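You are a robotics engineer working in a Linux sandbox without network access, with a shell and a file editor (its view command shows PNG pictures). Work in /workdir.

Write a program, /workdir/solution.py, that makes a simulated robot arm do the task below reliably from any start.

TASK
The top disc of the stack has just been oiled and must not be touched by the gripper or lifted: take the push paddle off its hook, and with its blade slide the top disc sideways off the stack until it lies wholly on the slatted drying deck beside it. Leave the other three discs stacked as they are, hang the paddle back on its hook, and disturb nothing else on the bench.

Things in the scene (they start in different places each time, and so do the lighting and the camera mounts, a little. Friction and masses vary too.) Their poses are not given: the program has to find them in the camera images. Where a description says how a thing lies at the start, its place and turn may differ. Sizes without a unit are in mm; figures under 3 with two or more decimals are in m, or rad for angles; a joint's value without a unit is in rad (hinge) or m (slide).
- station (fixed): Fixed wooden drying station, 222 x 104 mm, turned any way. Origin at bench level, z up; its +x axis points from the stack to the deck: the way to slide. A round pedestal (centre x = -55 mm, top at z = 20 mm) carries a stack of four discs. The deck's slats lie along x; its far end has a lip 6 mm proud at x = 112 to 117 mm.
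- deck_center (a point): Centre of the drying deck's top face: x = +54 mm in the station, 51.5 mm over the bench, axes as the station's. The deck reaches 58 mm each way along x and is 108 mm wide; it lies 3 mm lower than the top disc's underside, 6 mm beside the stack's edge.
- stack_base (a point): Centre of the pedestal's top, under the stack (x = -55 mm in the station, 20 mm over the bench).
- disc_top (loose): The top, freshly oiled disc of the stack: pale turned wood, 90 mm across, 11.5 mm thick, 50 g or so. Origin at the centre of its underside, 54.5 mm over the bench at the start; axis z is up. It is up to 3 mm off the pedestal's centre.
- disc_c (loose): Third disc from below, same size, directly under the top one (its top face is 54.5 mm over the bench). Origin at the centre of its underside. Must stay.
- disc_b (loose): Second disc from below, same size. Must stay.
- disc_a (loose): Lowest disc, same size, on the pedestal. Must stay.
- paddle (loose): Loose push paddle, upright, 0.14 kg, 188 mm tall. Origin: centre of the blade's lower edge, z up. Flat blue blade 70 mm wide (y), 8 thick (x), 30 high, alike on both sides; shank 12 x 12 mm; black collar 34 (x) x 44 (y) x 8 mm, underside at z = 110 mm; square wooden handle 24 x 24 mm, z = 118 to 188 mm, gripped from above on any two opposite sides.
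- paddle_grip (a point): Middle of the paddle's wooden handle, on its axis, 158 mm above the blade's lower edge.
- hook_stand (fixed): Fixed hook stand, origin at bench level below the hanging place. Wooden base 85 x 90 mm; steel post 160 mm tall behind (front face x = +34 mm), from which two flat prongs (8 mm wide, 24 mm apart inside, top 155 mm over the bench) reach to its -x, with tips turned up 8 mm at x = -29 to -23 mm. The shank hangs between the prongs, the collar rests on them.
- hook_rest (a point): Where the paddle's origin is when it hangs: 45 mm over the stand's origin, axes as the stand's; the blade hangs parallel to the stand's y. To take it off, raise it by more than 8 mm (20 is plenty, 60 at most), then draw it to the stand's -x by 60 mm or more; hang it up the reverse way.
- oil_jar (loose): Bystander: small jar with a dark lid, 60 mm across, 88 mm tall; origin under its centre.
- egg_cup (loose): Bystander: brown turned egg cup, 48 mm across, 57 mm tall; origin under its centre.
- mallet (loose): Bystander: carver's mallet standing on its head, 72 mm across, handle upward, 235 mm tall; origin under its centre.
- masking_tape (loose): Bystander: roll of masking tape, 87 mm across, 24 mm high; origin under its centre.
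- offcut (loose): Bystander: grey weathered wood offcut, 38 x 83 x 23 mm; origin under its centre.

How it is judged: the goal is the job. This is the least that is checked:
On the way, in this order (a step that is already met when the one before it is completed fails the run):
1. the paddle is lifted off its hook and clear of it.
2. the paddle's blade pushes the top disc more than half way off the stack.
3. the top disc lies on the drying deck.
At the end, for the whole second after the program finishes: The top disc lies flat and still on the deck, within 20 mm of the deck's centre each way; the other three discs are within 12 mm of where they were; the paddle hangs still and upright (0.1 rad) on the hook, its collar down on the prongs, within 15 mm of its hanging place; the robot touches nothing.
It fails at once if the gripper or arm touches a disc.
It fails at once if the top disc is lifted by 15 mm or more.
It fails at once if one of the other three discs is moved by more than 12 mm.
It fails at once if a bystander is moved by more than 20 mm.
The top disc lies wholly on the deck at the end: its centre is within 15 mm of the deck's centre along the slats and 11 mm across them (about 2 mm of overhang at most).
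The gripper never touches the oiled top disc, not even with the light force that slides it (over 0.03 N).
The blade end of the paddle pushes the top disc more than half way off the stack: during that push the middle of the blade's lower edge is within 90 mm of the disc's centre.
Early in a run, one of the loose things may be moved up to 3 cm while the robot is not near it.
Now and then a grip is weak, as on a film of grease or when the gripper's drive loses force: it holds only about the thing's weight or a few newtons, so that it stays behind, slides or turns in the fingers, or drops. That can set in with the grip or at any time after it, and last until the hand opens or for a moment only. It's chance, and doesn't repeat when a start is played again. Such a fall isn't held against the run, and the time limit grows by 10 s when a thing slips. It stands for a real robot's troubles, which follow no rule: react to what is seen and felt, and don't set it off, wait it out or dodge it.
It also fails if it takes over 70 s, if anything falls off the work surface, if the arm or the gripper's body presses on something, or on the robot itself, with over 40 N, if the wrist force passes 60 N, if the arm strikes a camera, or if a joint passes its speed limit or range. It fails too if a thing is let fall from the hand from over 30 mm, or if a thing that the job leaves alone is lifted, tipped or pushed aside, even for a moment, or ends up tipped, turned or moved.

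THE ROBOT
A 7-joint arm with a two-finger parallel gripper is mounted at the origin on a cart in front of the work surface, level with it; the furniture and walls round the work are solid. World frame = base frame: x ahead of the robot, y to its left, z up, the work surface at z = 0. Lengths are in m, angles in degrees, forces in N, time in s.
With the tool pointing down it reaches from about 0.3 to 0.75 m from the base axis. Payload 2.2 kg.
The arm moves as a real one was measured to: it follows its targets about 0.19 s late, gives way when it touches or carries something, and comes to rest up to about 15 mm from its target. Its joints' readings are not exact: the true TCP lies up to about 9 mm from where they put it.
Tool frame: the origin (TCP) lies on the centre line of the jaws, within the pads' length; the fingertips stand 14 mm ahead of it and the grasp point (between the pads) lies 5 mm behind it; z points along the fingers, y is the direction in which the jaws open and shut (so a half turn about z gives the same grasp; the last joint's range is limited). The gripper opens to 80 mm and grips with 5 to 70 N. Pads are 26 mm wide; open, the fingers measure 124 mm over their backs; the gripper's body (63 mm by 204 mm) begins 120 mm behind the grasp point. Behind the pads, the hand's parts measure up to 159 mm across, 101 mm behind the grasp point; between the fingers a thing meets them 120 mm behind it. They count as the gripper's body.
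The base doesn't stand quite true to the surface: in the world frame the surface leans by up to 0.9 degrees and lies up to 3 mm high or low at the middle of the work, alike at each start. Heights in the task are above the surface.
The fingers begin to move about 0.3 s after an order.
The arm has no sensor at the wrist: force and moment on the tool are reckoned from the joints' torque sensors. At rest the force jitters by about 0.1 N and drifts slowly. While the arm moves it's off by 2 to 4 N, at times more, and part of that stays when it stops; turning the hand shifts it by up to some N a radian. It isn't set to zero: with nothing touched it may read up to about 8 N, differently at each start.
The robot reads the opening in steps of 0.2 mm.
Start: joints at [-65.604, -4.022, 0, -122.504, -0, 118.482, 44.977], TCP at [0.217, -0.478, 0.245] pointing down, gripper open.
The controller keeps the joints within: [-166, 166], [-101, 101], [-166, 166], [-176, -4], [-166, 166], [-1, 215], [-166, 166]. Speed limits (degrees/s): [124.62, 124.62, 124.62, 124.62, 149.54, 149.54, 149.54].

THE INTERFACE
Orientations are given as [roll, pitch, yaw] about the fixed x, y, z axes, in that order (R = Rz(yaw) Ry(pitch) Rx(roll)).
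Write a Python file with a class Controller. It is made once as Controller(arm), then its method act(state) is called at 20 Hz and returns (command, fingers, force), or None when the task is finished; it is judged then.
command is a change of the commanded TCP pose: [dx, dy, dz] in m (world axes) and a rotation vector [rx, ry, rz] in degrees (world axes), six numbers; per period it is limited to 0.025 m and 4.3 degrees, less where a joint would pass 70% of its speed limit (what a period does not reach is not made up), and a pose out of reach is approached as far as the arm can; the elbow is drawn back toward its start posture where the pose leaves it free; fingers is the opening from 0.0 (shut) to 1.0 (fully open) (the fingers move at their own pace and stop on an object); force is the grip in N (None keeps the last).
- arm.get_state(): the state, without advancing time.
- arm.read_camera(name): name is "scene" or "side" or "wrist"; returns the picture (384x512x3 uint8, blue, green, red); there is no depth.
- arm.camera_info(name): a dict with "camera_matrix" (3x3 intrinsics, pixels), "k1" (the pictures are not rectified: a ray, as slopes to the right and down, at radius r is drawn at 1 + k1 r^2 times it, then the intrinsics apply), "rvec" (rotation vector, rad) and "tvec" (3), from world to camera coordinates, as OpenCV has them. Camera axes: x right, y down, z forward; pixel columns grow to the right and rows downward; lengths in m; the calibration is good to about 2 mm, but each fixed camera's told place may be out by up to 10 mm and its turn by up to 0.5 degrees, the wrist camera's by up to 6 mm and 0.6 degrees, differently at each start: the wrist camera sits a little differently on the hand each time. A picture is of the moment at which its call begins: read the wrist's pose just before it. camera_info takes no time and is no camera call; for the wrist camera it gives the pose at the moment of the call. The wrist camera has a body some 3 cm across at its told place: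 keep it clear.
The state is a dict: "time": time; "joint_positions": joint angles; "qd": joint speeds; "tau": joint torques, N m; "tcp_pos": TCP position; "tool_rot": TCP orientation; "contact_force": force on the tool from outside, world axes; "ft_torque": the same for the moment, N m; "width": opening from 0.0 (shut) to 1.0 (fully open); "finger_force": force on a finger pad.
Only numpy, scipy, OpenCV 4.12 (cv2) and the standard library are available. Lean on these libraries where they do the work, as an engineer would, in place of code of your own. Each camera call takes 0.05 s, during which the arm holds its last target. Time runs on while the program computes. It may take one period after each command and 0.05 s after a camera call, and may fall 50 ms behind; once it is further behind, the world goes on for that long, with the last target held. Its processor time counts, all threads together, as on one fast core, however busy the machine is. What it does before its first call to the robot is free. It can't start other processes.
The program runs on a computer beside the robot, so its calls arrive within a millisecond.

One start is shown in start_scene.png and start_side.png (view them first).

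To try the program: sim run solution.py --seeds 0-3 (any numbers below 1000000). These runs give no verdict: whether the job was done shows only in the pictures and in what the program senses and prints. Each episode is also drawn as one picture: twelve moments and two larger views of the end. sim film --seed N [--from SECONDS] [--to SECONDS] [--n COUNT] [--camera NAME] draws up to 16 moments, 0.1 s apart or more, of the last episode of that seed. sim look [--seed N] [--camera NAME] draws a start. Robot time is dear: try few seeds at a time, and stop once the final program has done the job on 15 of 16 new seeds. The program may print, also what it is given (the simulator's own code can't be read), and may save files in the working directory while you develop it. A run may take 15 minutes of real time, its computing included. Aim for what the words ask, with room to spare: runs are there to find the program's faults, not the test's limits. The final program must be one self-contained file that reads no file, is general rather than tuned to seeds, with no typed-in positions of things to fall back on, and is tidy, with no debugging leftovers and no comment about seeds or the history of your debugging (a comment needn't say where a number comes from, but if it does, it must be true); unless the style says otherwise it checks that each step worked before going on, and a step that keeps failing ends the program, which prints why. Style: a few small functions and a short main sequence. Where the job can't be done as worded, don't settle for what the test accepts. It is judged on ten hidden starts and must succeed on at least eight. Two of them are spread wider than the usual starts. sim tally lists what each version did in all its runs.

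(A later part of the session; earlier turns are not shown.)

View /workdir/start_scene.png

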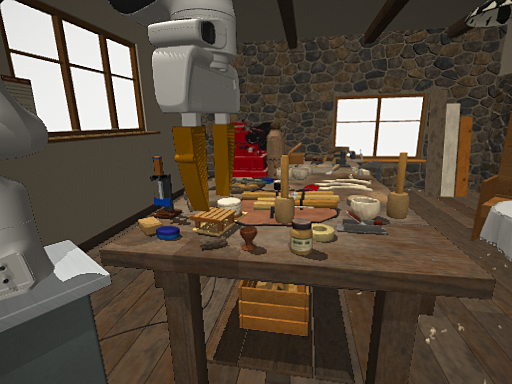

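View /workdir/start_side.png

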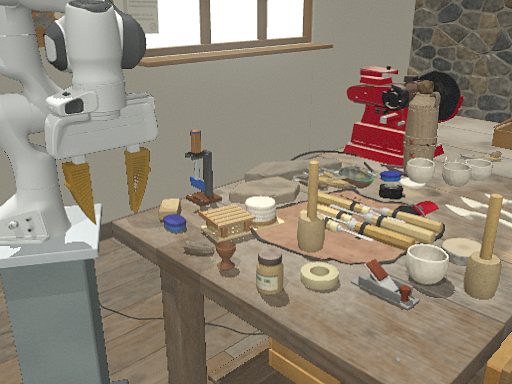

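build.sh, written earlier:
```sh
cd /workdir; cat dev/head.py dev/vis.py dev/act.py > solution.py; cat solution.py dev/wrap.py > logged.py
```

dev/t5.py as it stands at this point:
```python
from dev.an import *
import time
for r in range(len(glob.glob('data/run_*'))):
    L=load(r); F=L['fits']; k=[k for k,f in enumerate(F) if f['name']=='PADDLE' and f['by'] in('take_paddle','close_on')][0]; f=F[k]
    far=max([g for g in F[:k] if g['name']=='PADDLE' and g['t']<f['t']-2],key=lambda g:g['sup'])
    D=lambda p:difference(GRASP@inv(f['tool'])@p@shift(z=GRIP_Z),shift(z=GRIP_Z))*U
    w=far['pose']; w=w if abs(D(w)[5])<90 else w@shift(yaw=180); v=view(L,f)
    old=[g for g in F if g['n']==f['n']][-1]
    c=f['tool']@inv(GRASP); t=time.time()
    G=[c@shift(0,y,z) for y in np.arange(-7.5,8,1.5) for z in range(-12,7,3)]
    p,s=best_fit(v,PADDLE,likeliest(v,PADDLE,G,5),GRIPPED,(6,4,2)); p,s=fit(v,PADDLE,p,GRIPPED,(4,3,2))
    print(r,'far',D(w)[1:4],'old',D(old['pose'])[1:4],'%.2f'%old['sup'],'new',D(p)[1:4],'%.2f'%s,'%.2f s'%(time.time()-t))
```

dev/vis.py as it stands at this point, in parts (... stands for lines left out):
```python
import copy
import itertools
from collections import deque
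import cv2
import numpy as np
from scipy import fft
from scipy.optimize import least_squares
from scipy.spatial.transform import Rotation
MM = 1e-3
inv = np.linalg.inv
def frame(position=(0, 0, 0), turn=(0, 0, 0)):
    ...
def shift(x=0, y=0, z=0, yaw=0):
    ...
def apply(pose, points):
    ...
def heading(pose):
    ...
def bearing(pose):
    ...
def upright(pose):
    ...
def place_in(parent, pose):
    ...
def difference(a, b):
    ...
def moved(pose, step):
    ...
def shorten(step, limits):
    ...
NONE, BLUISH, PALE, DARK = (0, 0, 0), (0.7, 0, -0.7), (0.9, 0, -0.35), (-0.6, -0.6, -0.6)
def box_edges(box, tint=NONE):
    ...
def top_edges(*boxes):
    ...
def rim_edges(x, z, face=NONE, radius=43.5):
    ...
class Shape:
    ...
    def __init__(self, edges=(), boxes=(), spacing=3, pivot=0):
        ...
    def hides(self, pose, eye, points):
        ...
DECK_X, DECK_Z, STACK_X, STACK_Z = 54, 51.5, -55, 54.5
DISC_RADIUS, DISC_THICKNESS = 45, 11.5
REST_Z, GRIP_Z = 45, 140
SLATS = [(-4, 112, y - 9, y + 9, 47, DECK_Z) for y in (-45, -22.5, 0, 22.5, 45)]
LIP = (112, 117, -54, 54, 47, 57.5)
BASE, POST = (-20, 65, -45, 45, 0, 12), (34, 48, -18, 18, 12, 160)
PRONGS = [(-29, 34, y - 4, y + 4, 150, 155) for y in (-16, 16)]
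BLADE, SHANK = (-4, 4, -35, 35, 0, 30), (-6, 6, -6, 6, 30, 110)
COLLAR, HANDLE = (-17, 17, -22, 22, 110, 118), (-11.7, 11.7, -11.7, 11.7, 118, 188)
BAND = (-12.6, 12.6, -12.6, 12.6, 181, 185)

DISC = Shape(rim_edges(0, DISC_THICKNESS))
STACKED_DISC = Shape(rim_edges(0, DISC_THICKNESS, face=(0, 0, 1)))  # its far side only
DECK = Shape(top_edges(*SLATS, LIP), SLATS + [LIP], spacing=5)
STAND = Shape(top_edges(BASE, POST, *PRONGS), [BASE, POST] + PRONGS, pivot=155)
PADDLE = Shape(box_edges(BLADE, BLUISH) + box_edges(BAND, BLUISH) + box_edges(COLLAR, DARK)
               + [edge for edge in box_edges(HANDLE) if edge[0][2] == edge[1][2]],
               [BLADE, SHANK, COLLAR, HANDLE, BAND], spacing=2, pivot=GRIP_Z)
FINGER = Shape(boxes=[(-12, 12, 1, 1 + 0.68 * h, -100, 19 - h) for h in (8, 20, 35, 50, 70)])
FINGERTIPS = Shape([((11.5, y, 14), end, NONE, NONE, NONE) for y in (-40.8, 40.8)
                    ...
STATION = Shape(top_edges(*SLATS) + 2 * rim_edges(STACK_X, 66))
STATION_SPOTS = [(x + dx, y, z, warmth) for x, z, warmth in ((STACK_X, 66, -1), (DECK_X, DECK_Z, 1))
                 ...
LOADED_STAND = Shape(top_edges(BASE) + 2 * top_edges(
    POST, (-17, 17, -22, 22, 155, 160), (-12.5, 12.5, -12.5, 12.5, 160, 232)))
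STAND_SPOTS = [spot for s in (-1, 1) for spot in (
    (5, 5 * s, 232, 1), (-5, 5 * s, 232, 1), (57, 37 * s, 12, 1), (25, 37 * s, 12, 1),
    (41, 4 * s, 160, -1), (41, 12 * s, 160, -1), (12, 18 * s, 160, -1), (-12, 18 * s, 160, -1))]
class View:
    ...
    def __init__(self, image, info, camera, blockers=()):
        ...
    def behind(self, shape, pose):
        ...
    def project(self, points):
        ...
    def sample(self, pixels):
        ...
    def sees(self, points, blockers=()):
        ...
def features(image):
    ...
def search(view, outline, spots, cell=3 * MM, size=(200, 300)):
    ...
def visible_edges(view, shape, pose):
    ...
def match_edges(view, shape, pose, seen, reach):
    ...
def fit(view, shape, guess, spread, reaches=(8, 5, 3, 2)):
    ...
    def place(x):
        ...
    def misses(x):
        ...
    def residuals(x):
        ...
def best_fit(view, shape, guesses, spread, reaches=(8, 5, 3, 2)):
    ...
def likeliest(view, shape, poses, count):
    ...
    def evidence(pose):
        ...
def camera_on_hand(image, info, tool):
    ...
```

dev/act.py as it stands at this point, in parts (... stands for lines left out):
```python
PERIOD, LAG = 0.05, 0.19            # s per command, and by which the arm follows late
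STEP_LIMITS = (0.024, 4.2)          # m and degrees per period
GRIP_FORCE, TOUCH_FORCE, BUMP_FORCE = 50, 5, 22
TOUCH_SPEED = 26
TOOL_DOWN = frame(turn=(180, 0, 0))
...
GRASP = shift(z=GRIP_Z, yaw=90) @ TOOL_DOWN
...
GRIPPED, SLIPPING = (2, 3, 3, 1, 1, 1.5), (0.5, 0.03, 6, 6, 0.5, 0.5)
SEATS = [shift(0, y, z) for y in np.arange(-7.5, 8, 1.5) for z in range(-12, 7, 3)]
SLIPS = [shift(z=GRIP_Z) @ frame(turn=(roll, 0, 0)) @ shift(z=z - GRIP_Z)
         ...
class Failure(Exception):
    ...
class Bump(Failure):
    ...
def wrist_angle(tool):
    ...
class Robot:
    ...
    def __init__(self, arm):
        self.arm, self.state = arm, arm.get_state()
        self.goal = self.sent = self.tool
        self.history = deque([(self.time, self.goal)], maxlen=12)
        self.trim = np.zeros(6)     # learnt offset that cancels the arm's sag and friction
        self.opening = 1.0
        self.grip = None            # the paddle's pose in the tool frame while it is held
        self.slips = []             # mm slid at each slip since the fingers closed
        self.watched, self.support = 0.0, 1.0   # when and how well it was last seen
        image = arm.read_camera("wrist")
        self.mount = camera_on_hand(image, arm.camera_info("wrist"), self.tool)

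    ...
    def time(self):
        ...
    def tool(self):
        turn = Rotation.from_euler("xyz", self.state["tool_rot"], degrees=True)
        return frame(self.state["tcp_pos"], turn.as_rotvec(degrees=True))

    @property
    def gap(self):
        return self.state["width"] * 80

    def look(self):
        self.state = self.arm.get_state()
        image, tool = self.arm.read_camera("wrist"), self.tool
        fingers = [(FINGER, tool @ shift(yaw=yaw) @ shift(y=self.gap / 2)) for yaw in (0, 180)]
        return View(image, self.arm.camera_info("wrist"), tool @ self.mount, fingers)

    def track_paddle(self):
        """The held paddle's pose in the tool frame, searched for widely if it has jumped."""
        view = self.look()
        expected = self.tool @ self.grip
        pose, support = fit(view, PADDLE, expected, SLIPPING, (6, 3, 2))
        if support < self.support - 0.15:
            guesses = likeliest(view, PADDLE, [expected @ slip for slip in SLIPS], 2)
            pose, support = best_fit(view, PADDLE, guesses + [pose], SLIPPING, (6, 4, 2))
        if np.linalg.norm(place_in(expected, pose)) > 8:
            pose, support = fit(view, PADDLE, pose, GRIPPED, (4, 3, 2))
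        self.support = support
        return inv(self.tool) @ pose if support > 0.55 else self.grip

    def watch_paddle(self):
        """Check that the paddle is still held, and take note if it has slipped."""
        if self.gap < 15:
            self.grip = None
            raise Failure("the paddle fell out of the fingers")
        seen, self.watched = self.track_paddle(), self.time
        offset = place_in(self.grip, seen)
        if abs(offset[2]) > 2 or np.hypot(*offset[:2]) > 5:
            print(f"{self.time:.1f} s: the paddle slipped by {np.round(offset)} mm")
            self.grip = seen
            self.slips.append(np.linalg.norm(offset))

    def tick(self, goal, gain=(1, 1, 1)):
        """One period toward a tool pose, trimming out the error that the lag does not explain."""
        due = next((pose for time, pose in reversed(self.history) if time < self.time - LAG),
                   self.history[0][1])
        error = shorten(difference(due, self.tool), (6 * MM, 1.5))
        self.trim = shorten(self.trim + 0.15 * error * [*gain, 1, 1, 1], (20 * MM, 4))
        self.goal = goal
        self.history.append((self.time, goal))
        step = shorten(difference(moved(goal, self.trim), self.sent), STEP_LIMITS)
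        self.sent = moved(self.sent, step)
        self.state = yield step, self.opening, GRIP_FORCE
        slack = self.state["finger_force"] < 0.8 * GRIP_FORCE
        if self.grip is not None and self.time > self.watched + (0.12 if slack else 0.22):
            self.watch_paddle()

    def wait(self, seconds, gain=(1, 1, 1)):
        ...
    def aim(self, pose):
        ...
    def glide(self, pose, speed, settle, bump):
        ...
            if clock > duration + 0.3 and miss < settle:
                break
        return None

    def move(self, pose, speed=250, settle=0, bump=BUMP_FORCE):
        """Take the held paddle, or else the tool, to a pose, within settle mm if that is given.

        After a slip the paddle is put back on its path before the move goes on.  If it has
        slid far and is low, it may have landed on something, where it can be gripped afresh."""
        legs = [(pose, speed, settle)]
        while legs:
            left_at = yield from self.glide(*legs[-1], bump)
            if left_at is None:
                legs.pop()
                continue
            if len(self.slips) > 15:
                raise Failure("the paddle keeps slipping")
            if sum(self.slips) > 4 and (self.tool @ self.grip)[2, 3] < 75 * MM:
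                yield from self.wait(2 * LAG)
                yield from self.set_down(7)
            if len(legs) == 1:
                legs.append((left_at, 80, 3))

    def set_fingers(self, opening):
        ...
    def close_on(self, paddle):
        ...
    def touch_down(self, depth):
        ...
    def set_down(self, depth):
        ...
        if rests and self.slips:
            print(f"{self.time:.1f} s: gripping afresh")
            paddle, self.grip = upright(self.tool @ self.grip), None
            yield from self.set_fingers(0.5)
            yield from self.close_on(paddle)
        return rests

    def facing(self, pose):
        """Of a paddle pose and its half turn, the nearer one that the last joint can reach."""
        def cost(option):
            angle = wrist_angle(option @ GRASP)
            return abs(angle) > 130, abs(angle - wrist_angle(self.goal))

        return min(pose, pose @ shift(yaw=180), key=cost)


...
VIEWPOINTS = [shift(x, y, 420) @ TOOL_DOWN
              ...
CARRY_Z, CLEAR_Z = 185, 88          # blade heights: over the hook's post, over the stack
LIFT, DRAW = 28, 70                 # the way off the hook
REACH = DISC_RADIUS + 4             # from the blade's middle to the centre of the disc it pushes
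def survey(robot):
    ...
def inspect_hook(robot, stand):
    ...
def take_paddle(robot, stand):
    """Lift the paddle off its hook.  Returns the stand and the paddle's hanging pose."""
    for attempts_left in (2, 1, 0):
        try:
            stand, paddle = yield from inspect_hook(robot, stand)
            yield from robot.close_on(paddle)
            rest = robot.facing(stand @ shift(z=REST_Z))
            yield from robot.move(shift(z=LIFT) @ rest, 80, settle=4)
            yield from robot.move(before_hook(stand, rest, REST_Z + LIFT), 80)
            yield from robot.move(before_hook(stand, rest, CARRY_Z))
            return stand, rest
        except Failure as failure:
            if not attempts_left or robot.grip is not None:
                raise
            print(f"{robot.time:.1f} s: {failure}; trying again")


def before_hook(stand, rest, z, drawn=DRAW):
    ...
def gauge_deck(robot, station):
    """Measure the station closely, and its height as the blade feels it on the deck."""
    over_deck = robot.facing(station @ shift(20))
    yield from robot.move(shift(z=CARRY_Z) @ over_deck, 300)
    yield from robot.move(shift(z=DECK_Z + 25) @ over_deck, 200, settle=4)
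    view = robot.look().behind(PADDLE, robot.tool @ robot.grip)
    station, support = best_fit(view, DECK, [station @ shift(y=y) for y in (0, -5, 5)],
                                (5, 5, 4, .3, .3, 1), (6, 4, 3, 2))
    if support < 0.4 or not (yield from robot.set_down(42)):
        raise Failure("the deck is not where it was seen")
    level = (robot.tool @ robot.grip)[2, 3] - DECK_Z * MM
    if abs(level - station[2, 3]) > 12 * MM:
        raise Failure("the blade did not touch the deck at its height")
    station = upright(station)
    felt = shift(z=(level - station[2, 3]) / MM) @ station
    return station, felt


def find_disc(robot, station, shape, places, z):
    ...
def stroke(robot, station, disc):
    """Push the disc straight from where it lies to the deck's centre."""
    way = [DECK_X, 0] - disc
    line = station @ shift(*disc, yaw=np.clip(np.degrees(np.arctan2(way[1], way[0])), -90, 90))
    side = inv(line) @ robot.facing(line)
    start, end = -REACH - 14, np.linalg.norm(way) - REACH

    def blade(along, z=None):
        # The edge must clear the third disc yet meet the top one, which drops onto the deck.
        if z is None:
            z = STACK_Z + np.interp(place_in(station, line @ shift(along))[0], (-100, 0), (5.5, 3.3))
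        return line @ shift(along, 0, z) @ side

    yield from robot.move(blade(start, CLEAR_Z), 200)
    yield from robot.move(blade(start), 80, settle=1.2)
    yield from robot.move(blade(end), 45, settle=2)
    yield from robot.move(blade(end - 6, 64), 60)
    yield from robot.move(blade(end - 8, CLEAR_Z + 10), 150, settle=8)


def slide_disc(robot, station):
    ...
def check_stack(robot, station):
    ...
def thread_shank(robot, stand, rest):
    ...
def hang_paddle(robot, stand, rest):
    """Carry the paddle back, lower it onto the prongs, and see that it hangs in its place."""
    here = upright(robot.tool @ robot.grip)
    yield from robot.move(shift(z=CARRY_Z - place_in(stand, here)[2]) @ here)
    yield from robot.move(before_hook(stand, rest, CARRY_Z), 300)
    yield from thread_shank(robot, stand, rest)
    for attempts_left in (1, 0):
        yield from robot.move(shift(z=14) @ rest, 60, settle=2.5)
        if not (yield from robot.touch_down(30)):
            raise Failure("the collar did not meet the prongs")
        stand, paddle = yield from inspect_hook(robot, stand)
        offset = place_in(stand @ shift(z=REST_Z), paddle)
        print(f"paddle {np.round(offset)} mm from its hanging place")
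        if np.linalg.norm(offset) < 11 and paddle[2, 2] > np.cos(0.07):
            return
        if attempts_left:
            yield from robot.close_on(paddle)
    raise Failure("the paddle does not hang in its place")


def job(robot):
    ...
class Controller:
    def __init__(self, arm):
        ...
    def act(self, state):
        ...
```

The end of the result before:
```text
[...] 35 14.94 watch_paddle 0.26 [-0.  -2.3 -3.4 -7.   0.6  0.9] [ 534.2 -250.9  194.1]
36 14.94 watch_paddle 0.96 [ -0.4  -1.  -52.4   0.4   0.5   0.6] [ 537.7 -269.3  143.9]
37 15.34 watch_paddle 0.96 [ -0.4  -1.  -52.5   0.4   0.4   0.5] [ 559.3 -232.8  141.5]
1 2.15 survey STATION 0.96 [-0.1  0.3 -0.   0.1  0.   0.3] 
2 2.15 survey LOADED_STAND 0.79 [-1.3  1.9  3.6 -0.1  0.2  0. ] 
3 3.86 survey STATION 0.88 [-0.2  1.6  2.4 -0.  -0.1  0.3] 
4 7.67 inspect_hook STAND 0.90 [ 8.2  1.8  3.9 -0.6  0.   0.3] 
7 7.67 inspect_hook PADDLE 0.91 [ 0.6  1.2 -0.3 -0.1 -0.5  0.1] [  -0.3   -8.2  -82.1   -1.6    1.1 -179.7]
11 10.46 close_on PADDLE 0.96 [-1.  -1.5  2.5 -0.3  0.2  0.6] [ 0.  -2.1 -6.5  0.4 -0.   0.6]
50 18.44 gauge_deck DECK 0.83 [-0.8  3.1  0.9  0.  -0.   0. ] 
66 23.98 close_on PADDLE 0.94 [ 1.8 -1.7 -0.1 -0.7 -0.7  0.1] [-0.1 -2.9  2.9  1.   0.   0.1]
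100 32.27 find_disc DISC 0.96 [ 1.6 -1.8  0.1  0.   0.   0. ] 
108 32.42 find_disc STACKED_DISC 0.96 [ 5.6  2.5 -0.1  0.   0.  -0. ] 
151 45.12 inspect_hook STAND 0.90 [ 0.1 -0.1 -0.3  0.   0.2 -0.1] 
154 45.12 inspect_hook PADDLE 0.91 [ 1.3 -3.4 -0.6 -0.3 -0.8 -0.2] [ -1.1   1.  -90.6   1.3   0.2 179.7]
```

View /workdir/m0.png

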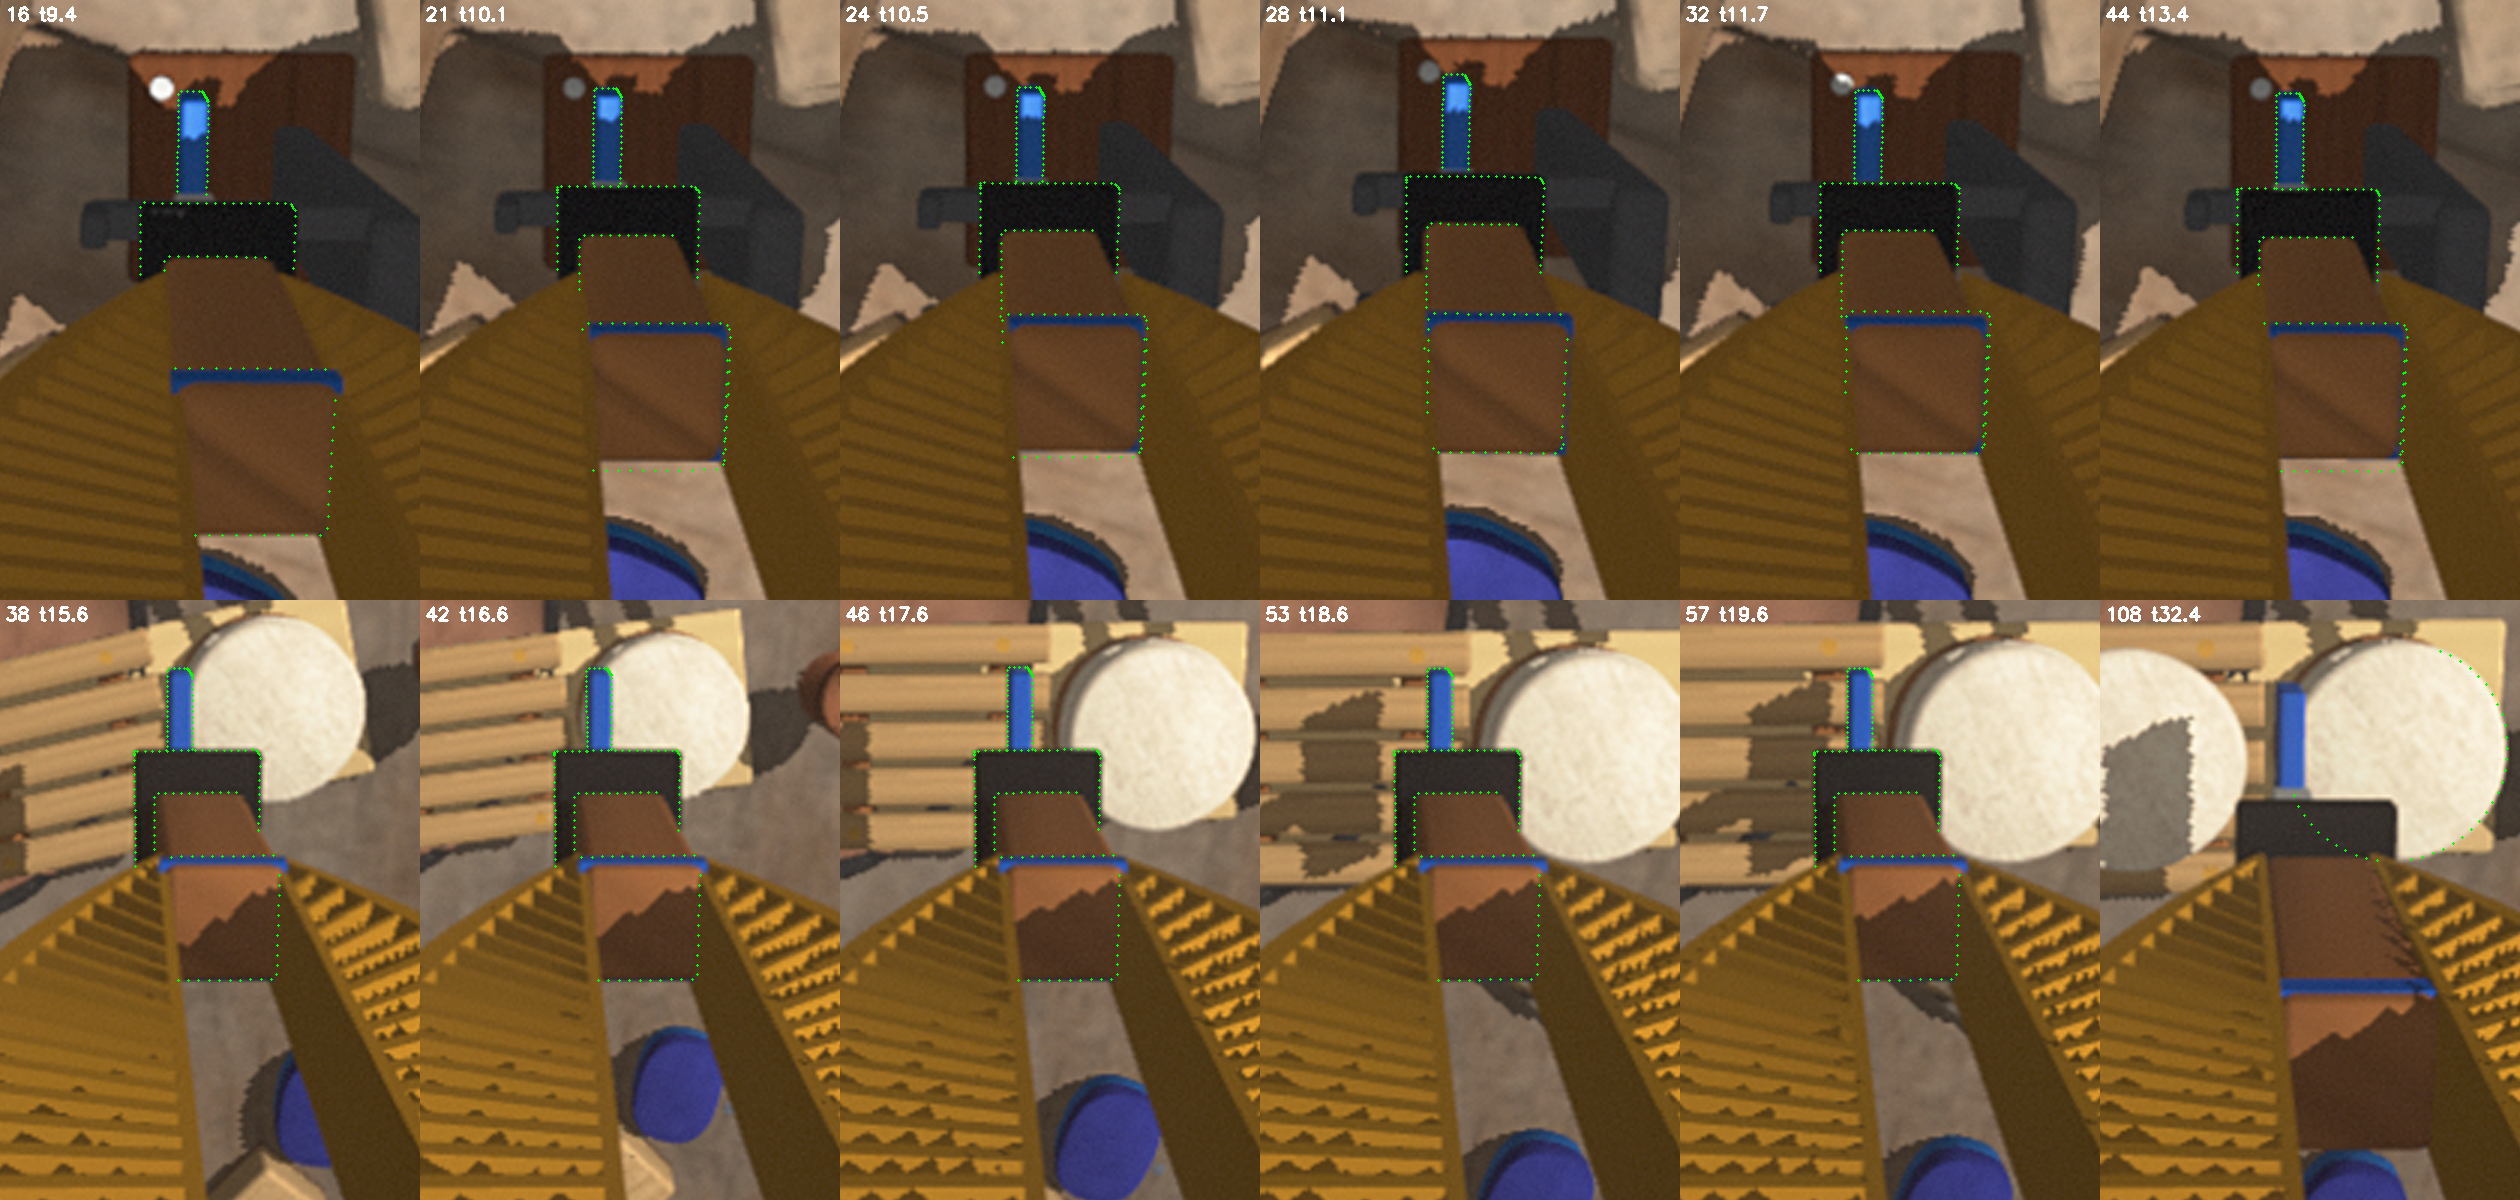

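```bash
cd /workdir; python3 -c "
from dev.an import *
L=load('386098'); watch(L,19.5,25); ticks(L,20,32,8)
st=max([f for f in L['fits'] if f['name']=='DECK'],key=lambda f:f['sup'])['pose']
ims=[]
for t in (18.4,25.0,26.5,27.5,29,30.5,32.4,33):
  f=min(L['fits'],key=lambda f:abs(f['t']-t)); v=view(L,f)
  x,y=np.meshgrid(np.arange(-130,130,.4),np.arange(70,-70,-.4)); P=apply(st,np.dstack([x,y,x*0+54.5])*1e-3); im=v.sample(v.project(P)).astype(np.uint8)
  cv2.circle(im,(int(75/.4),175),int(45/.4),(0,255,0)); cv2.putText(im,'%.1f'%f['t'],(5,20),0,.6,(255,255,255),2); ims.append(im)
cv2.imwrite('m0.png',grid(ims,3))
" | cut -c1-190
```

View /workdir/m0.png

```text
57 19.62 watch_paddle 0.97 [ -0.5  -1.  -52.5   0.4   0.4   0.6] [ 564.1 -222.8   65.3]
58 19.88 watch_paddle 0.95 [ -0.5  -1.  -52.5   0.4   0.4   0.6] [ 565.2 -223.3   60.3]
59 20.12 watch_paddle 0.97 [ -0.4  -1.  -52.4   0.4   0.4   0.6] [ 566.7 -222.8   54.8]
60 20.38 watch_paddle 0.96 [ -0.4  -1.  -52.3   0.3   0.2   0.6] [ 567.7 -222.1   52.4]
61 20.48 watch_paddle 0.97 [ -0.4  -1.  -51.9   0.2   0.1   0.5] [ 567.5 -221.9   52.7]
62 23.98 close_on 0.93 [-0.1 -3.2  2.4  1.1  0.   0.1] [ 568.5 -221.2   54. ]
63 23.98 close_on 0.93 [-0.  -3.2  2.3  1.1  0.1  0.1] [ 568.5 -221.2   53.9]
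64 23.98 close_on 0.93 [-0.1 -2.9  3.1  0.9  0.   0.1] [ 568.5 -221.2   54.7]
65 23.98 close_on 0.86 [-0.3 -2.4  4.1  0.7 -0.  -0. ] [ 568.5 -221.    55.7]
66 23.98 close_on 0.94 [-0.1 -2.9  2.9  1.   0.   0.1] [ 568.5 -221.2   54.5]
67 23.98 close_on 0.93 [-0.1 -3.   2.7  1.1  0.1  0.2] [ 568.7 -221.3   54.3]
68 24.32 watch_paddle 0.93 [-0.1 -3.   2.7  1.1  0.1  0.2] [ 568.7 -221.4   54.3]
69 24.57 watch_paddle 0.93 [-0.1 -3.   2.7  1.1  0.1  0.2] [ 563.9 -219.7   58. ]
70 24.82 watch_paddle 0.94 [-0.1 -3.   2.8  1.   0.   0.2] [ 564.7 -220.7   87.4]
20.32 ['set_down:517', 'touch_down:501'] [ 569.4 -222.1  244.6] [ 0.2 -0.7 11.1 -0.2  0.   0. ] trim [4.7 1.7 5.9] F [-1.3  1.   3.7] 21.3 50.0
20.82 ['set_fingers:471', 'wait:420'] [ 569.7 -221.9  244.7] [ 0.6 -0.5  0.1 -0.  -0.1 -0. ] trim [4.6 1.8 5.9] F [-0.9 -0.5  0.4] 21.3 50.0
21.23 ['move:457', 'glide:440'] [ 569.9 -221.7  244.8] [ 0.8 -0.2  3.5  0.  -0.1 -0. ] trim [4.4 1.9 5.8] F [-0.5 -0.3  0.9] 40.0 0.0
21.62 ['move:457', 'glide:440'] [ 570.4 -221.7  234.7] [ 1.7 -0.  36.  -0.   0.2 -0.3] trim [3.5 2.1 1.5] F [ 0.1 -0.9  1.8] 40.0 0.0
22.02 ['move:457', 'glide:440'] [ 568.5 -221.8  188.8] [-0.1 -0.1 -3.4  0.2  0.4  0. ] trim [ 3.   2.1 -2.3] F [-0.1 -2.2  0.5] 40.0 0.0
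22.43 ['move:457', 'glide:440'] [ 570.2 -222.2  187.7] [ 1.6 -0.5 -4.5  0.  -0.   0.1] trim [1.9 2.6 3.4] F [-0.9 -0.8  0.5] 40.0 0.0
22.82 ['move:457', 'glide:440'] [ 571.2 -222.8  192.2] [ 2.6 -1.   0.  -0.2 -0.4  0. ] trim [-0.7  3.5  6.1] F [ 0.5 -1.4 -0.8] 40.0 0.0
23.23 ['move:457', 'glide:440'] [ 571.3 -222.9  193.3] [ 2.7 -1.1  1.1 -0.2 -0.5  0. ] trim [-4.   4.8  4.8] F [ 1.1 -0.8 -0.6] 40.0 0.0
23.62 ['set_fingers:471', 'wait:420'] [ 569.7 -222.2  191.9] [ 1.1 -0.5 -0.3 -0.1 -0.2 -0. ] trim [-4.7  5.2  4.6] F [ 1.4 -1.6 -0. ] 40.0 0.0
24.32 ['move:457', 'glide:440'] [ 568.7 -221.7  191.6] [ -0.6   0.6 -11.6  -0.2  -0.3  -0. ] trim [-4.7  5.1  5. ] F [ 1.8 -1.5 -0.4] 21.8 50.0
24.82 ['move:457', 'glide:440'] [ 566.9 -222.8  224.6] [ 7.2 10.2 -3.5 -0.1  0.1 -0.1] trim [-2.6  4.4 10.4] F [-0.1  0.1 -0.8] 21.8 50.0
25.32 ['move:457', 'glide:440'] [ 529.  -268.3  228.9] [47.6 32.   0.9  0.1  0.9  0.1] trim [-6.5  2.   8.8] F [ 3.   1.5 -1.6] 21.8 50.0
25.82 ['move:457', 'glide:440'] [ 458.8 -316.8  231.3] [-8.4 -4.3  9.9  0.6  0.6 -0.1] trim [-6.4  5.3  6.8] F [ 1.9 -1.9 -0.7] 21.8 50.0
26.32 ['move:457', 'glide:440'] [ 458.9 -308.7  208.6] [-8.3  3.8  8.5  0.  -0.4  0.5] trim [-0.5  4.9  3.1] F [ 1.3 -0.6  0. ] 21.8 50.0
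26.82 ['move:457', 'glide:440'] [ 461.1 -307.9  198.8] [-6.   4.6 -1.2  0.1 -0.3  0.7] trim [5.4 1.  2.6] F [ 0.8 -1.   0.8] 21.8 50.0
27.32 ['move:457', 'glide:440'] [ 467.1 -311.   199.3] [-0.1  1.4 -0.7 -0.1 -0.5  0.3] trim [ 8.7 -2.6  3.8] F [-0.9 -0.7 -0.4] 21.8 50.0
27.82 ['move:457', 'glide:440'] [ 470.6 -314.2  199.1] [ 2.5 -2.6 -1.  -0.2 -0.6 -0.1] trim [ 5.6 -1.5  4.9] F [ 0.4  1.4 -1.3] 21.8 50.0
28.32 ['move:457', 'glide:440'] [ 472.1 -308.8  199.8] [-3.8 -4.2 -0.   0.1 -0.2 -0.1] trim [ 3.3 -0.1  5.6] F [ 2.  -1.   0.3] 21.8 50.0
28.82 ['move:457', 'glide:440'] [ 482.7 -297.6  200. ] [-10.6  -8.9   0.6   0.3  -0.2  -0.1] trim [4.4 0.2 5.1] F [-0.6 -0.7 -0.2] 21.8 50.0
29.32 ['move:457', 'glide:440'] [ 506.9 -275.1  199.1] [-11.4  -9.1   0.3   0.4  -0.2  -0.1] trim [5.8 0.3 4.9] F [-1.3 -2.3 -0.2] 21.8 50.0
29.82 ['move:457', 'glide:440'] [ 532.5 -252.4  198.3] [-8.5 -7.   0.   0.2 -0.1 -0. ] trim [ 5.2 -1.6  4.9] F [ 0.4 -1.9  0.7] 21.8 50.0
30.32 ['move:457', 'glide:440'] [ 550.3 -237.6  197.8] [-3.5 -3.9 -0.1  0.   0.1 -0. ] trim [ 4.6 -1.9  5.2] F [-1.2 -1.5 -1.7] 21.8 50.0
30.82 ['move:457', 'glide:440'] [ 558.  -230.8  197.8] [-0.2 -1.1 -0.  -0.   0.  -0. ] trim [ 3.6 -1.7  5.3] F [-2.6 -2.9 -1.6] 21.8 50.0
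31.32 ['move:457', 'glide:440'] [ 559.1 -229.4  197.9] [ 4.8  3.9 -5.4 -0.   0.   0. ] trim [ 2.5 -2.   5.4] F [-2.7 -2.2 -2.1] 21.8 50.0
31.82 ['move:457', 'glide:440'] [ 557.2 -234.5  206.3] [  4.8   0.6 -29.4  -0.    0.3  -0.5] trim [-1.9 -3.5 10.3] F [ 0.4 -1.5 -3.9] 21.8 50.0
```

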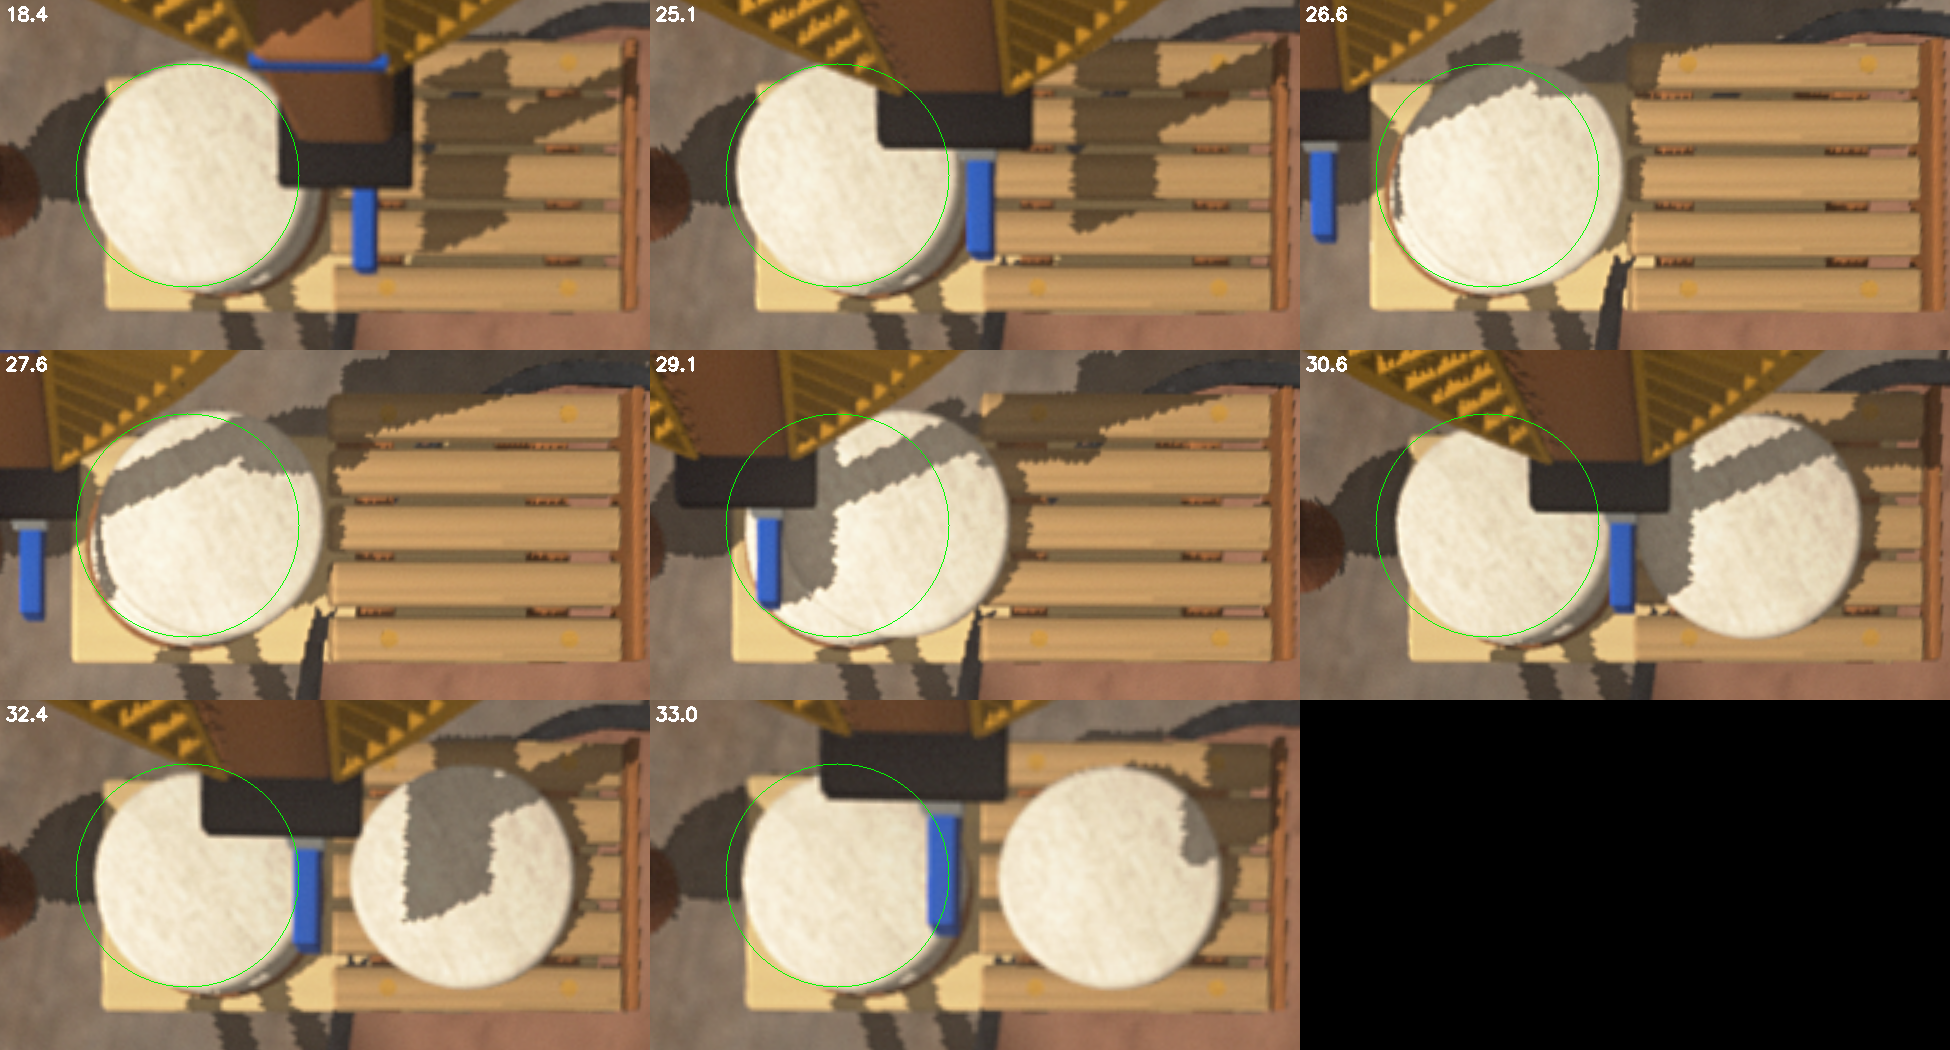

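```bash
cd /workdir; cat > dev/t6.py <<'E'
from dev.an import *
import time
E=top_edges(*SLATS,LIP); cross=[e for e in E if e[0][0]==e[1][0]]
D2=Shape(E+2*cross+2*rim_edges(STACK_X,66,(0,0,1)),SLATS+[LIP],spacing=5)
D3=Shape(E+2*cross,SLATS+[LIP],spacing=5)
ims=[]
for r in range(1,len(glob.glob('data/run_*'))):
    L=load(r); F=[f for f in L['fits'] if f['name']=='DECK']
    if not F: continue
    old=max(F,key=lambda f:f['sup']); f=F[0]; g=[k['grip'] for k in L['ticks'] if k['st']['time']<=f['t']][-1]; v=view(L,f).behind(PADDLE,f['tool']@g); t=time.time(); o=[]
    for D in (D3,D2):
        G=likeliest(v,D,[f['guess']@shift(x,y) for x in range(-12,13,3) for y in range(-9,10,3)],4)
        p,s=best_fit(v,D,G,(3,3,4,.3,.3,1),(4,3,2)); o+=[place_in(f['guess'],p),'%.2f'%s]
    print(r,place_in(f['guess'],old['pose']),*o,'%.2f'%(time.time()-t))
    x,y=np.meshgrid(np.arange(-110,130,.5),np.arange(65,-65,-.5)); im=v.sample(v.project(apply(p,np.dstack([x,y,x*0+51.5])*1e-3))).astype(np.uint8)
    cv2.rectangle(im,(212,22),(444,238),(0,255,0)); cv2.putText(im,str(r),(5,20),0,.6,(255,255,255),2); ims.append(im)
cv2.imwrite('m0.png',grid(ims,4))
E
OMP_NUM_THREADS=1 python3 -m dev.t6
```

View /workdir/m0.png

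```text
1 [2.9 1.  0.8] [4.5 0.6 2.5] 0.92 [3.6 1.4 5.1] 0.81 0.83
2 [ 3.7 -3.9 -1.3] [ 3.9 -3.7 -0.7] 0.89 [ 3.9 -3.6 -0.6] 0.89 0.82
3 [0.1 4.5 8. ] [0.7 2.9 6.7] 0.81 [1.1 4.2 5.4] 0.79 0.84
4 [ 1.1 -5.5  1.4] [ 1.8 -5.7 -1. ] 0.85 [ 1.7 -5.7 -0.5] 0.82 0.82
5 [-3.2  0.9  6.7] [-8.2  0.6  6.2] 0.83 [-8.3  0.3  6. ] 0.88 0.83
6 [-5.   2.7  1.2] [-5.2  2.6  1.7] 0.97 [-5.3  3.   1.6] 0.86 0.87
7 [-3.3  4.8 -1.1] [-3.2  4.2 -2. ] 0.92 [-3.1  4.2 -2.1] 0.86 0.85
8 [-4.5  1.6  3.2] [-4.7  1.3  4.5] 0.92 [-4.5  2.2  3.6] 0.83 0.83
9 [-0.4 -3.2 -0.9] [-0.2 -3.1 -1.6] 0.82 [-0.7 -3.5  0.1] 0.83 0.84
10 [-2.4  1.3 -0.3] [-7.5  1.4  0.6] 0.88 [-7.4 -0.2  0.3] 0.80 0.82
11 [2.2 2.8 2.2] [3.1 2.1 9.1] 0.92 [3.6 2.8 7.8] 0.80 0.83
12 [1.5 4.8 3.4] [3.2 4.5 4. ] 0.95 [3.1 4.8 4.4] 0.90 0.86
14 [-5.  -1.1  0.3] [-5.1 -1.2  0.9] 0.97 [-4.7 -1.4 -0.6] 0.89 0.83
15 [1.5 2.8 0.9] [7.4 2.8 0.6] 0.91 [8.6 2.4 0.9] 0.88 0.86
16 [-5.   2.  -1.3] [-5.   2.2 -1.7] 0.94 [-5.1  1.8 -1.2] 0.92 0.85
```

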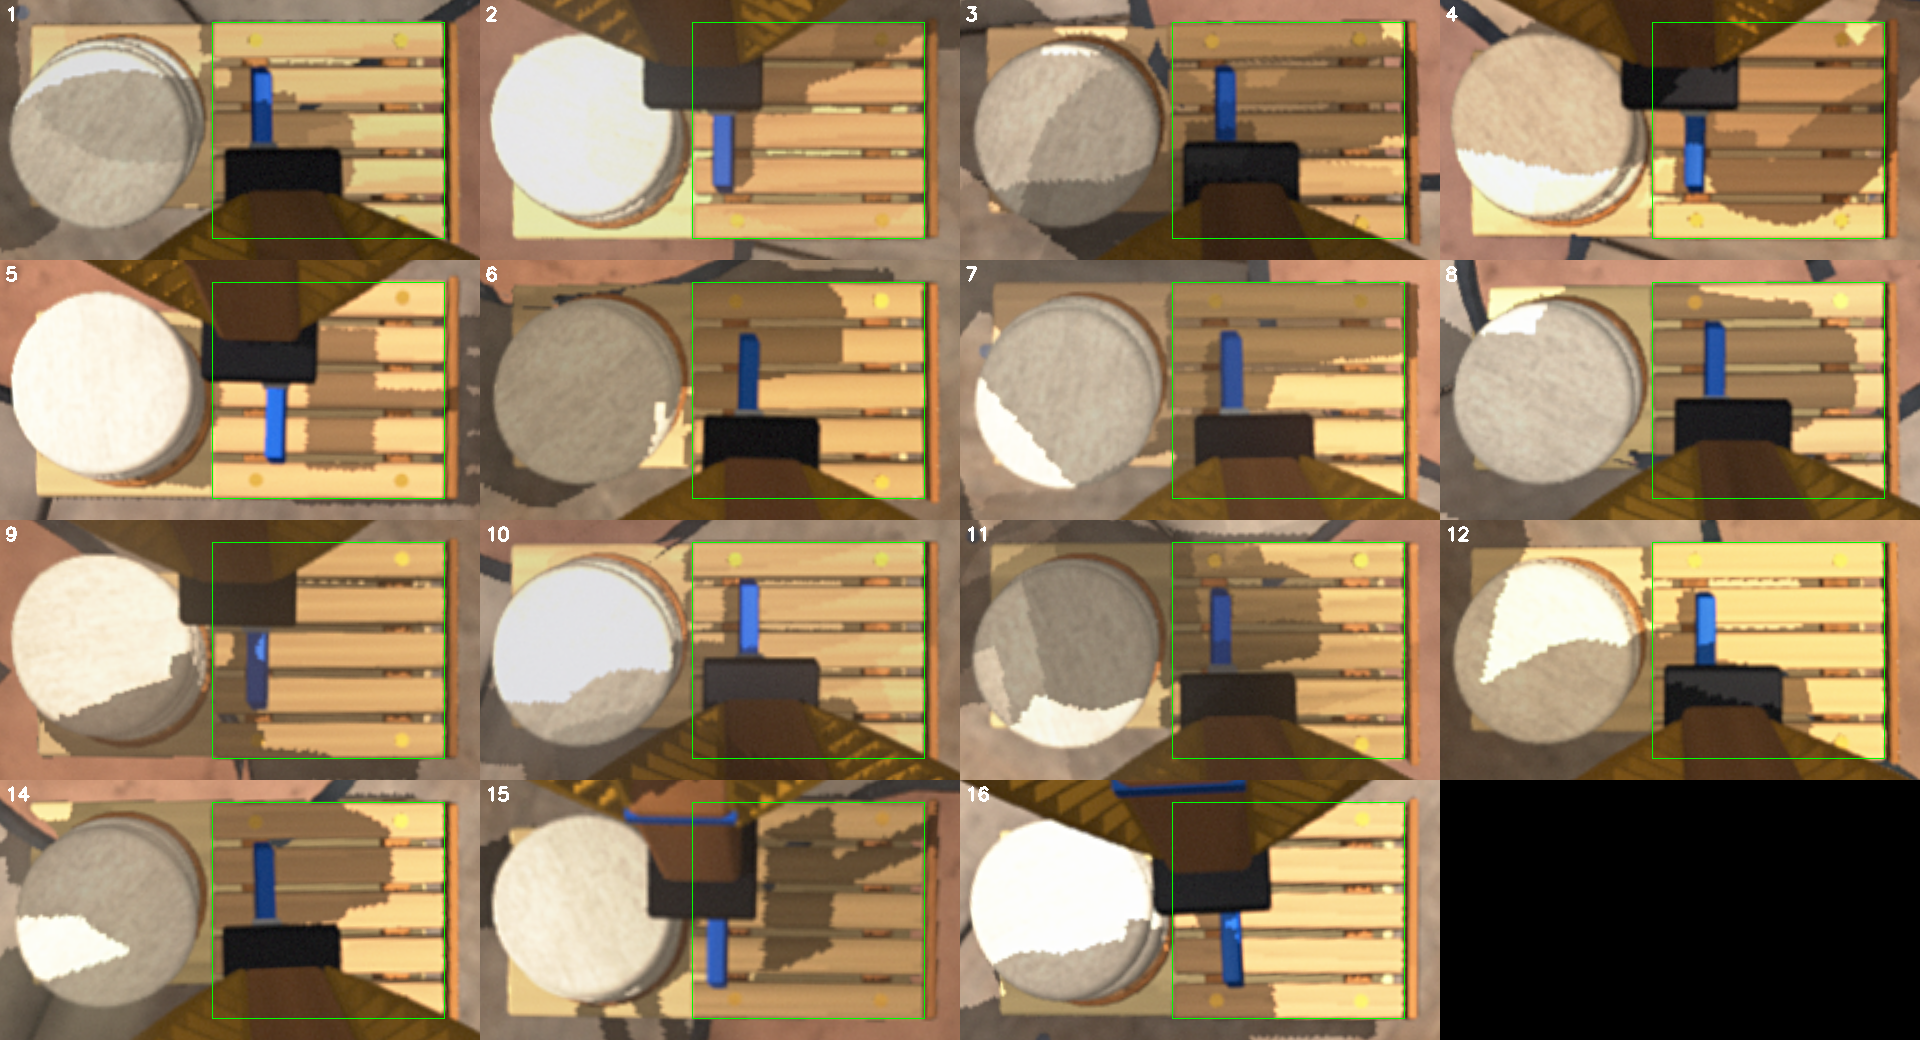

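```bash
cd /workdir; python3 - <<'E'
from dev.ed import *
s=open('dev/vis.py').read()
s=rep(s,"DECK = Shape(top_edges(*SLATS, LIP), SLATS + [LIP], spacing=5)","""# The few edges across the slats fix the deck's place along them, so they count threefold.
DECK = Shape([edge for edge in top_edges(*SLATS, LIP)
              for _ in range(3 if edge[0][0] == edge[1][0] else 1)], SLATS + [LIP], spacing=6)""")
open('dev/vis.py','w').write(s)
s=open('dev/act.py').read()
s=between(s,"    station, support = best_fit(view, DECK","    if support < 0.4 or",'''    guesses = [station @ shift(x, y) for x in range(-12, 13, 3) for y in range(-9, 10, 3)]
    station, support = best_fit(view, DECK, likeliest(view, DECK, guesses, 4),
                                (3, 3, 4, .3, .3, 1), (4, 3, 2))
''')
s=rep(s,"support < 0.4 or not","support < 0.5 or not")
s=rep(s,'''    return station, felt
''','''    robot.landings += [(felt @ shift(DECK_X, 0, DECK_Z), 55, 15),
                       (felt @ shift(STACK_X, 0, STACK_Z), DISC_RADIUS, 15)]
    return station, felt
''')
s=rep(s,'''            yield from robot.close_on(paddle)
            rest =''','''            robot.landings = [(stand @ shift(z=REST_Z), 15, 40)]
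            yield from robot.close_on(paddle)
            rest =''')
s=rep(s,"        self.watched, self.support =","        self.landings = []          # where it can be set down: (pose, radius, from how high)\n        self.watched, self.support =")
s=rep(s,"blade(start, CLEAR_Z), 200)","blade(start, CLEAR_Z), 200, settle=6)")
s=between(s,"        if np.linalg.norm(place_in(expected, pose)) > 8","        self.support = support",'''        if self.slips or np.linalg.norm(place_in(expected, pose)) > 8:
            freer, its_support = fit(view, PADDLE, pose, GRIPPED, (5, 3, 2))
            if its_support > support + 0.03:
                pose, support = freer, its_support
''')
s=rep(s,'''            self.slips.append(np.linalg.norm(offset))
''','''            self.slips.append(np.linalg.norm(offset))
        elif self.slack and not self.slips:
            print(f"{self.time:.1f} s: the grip has lost its force")
            self.slips.append(0)
''')
s=rep(s,'''    def look(self):''','''    @property
    def slack(self):
        return self.state["finger_force"] < 0.6 * GRIP_FORCE

    def look(self):''')
s=rep(s,'''        slack = self.state["finger_force"] < 0.8 * GRIP_FORCE
''','')
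s=rep(s,"0.12 if slack else","0.12 if self.slack else")
s=between(s,"        After a slip the paddle","        legs = [",'''        After a slip the paddle is gripped afresh if there is a place to set it down, and it is
        put back on its path before the move goes on."""
''')
s=between(s,"            if sum(self.slips) > 4 and","            if len(legs) == 1",'''            if self.slack or sum(self.slips) > 4:
                yield from self.land()
''')
s=rep(s,'''    def facing(''','''    def land(self):
        """Stop, and set the paddle down if it is just above one of the known supports."""
        for landing, radius, headroom in self.landings:
            x, y, z = place_in(landing, self.tool @ self.grip)
            if np.hypot(x, y) < radius and z < headroom:
                yield from self.wait(2 * LAG)
                yield from self.set_down(max(0, place_in(landing, self.tool @ self.grip)[2]) + 14)
                return

    def facing(''')
s=s.replace("[2] > 3","[2] > 4")
open('dev/act.py','w').write(s)
E
sh dev/build.sh
mk(){ (cat logged.py dev/inj.py; echo "WHEN,DELAY,TICKS,GAP=$2") > inj_$1.py; }
mk a "'True',0,999,24.2"
mk b "'\"stroke\" in w and z<64',25,999,24.0"
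mk c "'\"take_paddle\" in w and z>70',6,999,24.2"
mk d "'\"hang_paddle\" in w and z>170',10,999,23.8"
i=22; for n in a b c d; do sim run inj_$n.py --seeds $i > o_$n.txt & i=$((i+1)); done; wait; cat o_?.txt
```

```text
seed 22: ran (46.68 s, 1.68 s of it while the program computed)
  peaks (forces smoothed over 0.04 s; joint_speed as a share of its limit): {'wrist_N': 4.98, 'joint_speed': 0.51}
  printed:
    data/run_1799215652361.pkl
    INJECT 9.4583
    10.2 s: the paddle slipped by [ 1.  1. -8.] mm
    10.3 s: the paddle slipped by [ -2.  -0. -11.] mm
    10.5 s: the paddle slipped by [ 1.  0. -8.] mm
    11.7 s: the paddle slipped by [3. 0. 3.] mm
    11.8 s: the paddle slipped by [-0. -0.  2.] mm
    11.9 s: gripping afresh
    top disc [-0.  0.] mm from the deck's centre
    third disc [-1.  0.] mm from the pedestal's centre
    paddle [ 0. -1.  1.] mm from its hanging place
seed 22 drawn, picture: /workdir/pics/film_40_22.png
1 run
seed 23: ran (29.07 s, 1.57 s of it while the program computed)
  peaks (forces smoothed over 0.04 s; joint_speed as a share of its limit): {'wrist_N': 6.2, 'joint_speed': 0.38}
  printed:
    data/run_1799215652444.pkl
    INJECT 23.4
    23.9 s: the paddle slipped by [-1. -1. -5.] mm
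    24.4 s: the paddle slipped by [-1.  0. -3.] mm
    24.9 s: the paddle slipped by [-0.  1. -4.] mm
    25.1 s: the paddle slipped by [ 0.  1. -2.] mm
    25.2 s: the paddle slipped by [ 0.  1. -2.] mm
    25.4 s: the paddle slipped by [ 1.  0. -4.] mm
    25.5 s: the paddle slipped by [ 0.  1. -4.] mm
    25.6 s: the paddle slipped by [ 0.  1. -4.] mm
    25.9 s: the paddle slipped by [-1.  3. -5.] mm
    26.4 s: the paddle slipped by [-0.  2. -6.] mm
    26.7 s: the paddle slipped by [ 0.  1. -3.] mm
    26.8 s: the paddle slipped by [-0.  2. -4.] mm
    27.0 s: the paddle slipped by [ 0.  0. -4.] mm
    27.1 s: the paddle slipped by [ 0.  1. -2.] mm
    27.4 s: the paddle slipped by [-0.  1. -2.] mm
    27.6 s: the paddle slipped by [-0.  1. -4.] mm
    Giving up on the disc: the paddle keeps slipping
    27.7 s: the paddle slipped by [-0.  0. -3.] mm
    Stopped: the paddle keeps slipping
seed 23 drawn, picture: /workdir/pics/film_38_23.png
1 run
seed 24: ran (51.93 s, 2.08 s of it while the program computed)
  peaks (forces smoothed over 0.04 s; joint_speed as a share of its limit): {'wrist_N': 7.79, 'joint_speed': 0.63}
  printed:
    data/run_1799215652331.pkl
    INJECT 10.6833
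    11.1 s: the grip has lost its force
    11.2 s: the paddle slipped by [ -2.   3. -20.] mm
    11.6 s: the paddle slipped by [ 4. -2. -3.] mm
    12.7 s: the paddle slipped by [2. 0. 4.] mm
    12.7 s: gripping afresh
    top disc [-2. -3.] mm from the deck's centre
    third disc [ 1. -1.] mm from the pedestal's centre
    paddle [1. 1. 1.] mm from its hanging place
seed 24 drawn, picture: /workdir/pics/film_39_24.png
1 run
seed 25: ran (43.4 s, 1.5 s of it while the program computed)
  peaks (forces smoothed over 0.04 s; joint_speed as a share of its limit): {'wrist_N': 5.71, 'joint_speed': 0.56}
  printed:
    data/run_1799215652363.pkl
    top disc [-1.  1.] mm from the deck's centre
    third disc [-1.  1.] mm from the pedestal's centre
    INJECT 28.025
    28.5 s: the grip has lost its force
    39.3 s: the paddle slipped by [-0.  1.  4.] mm
    39.4 s: the paddle slipped by [0. 0. 2.] mm
    paddle [ 1. -0.  0.] mm from its hanging place
seed 25 drawn, picture: /workdir/pics/film_37_25.png
1 run
```

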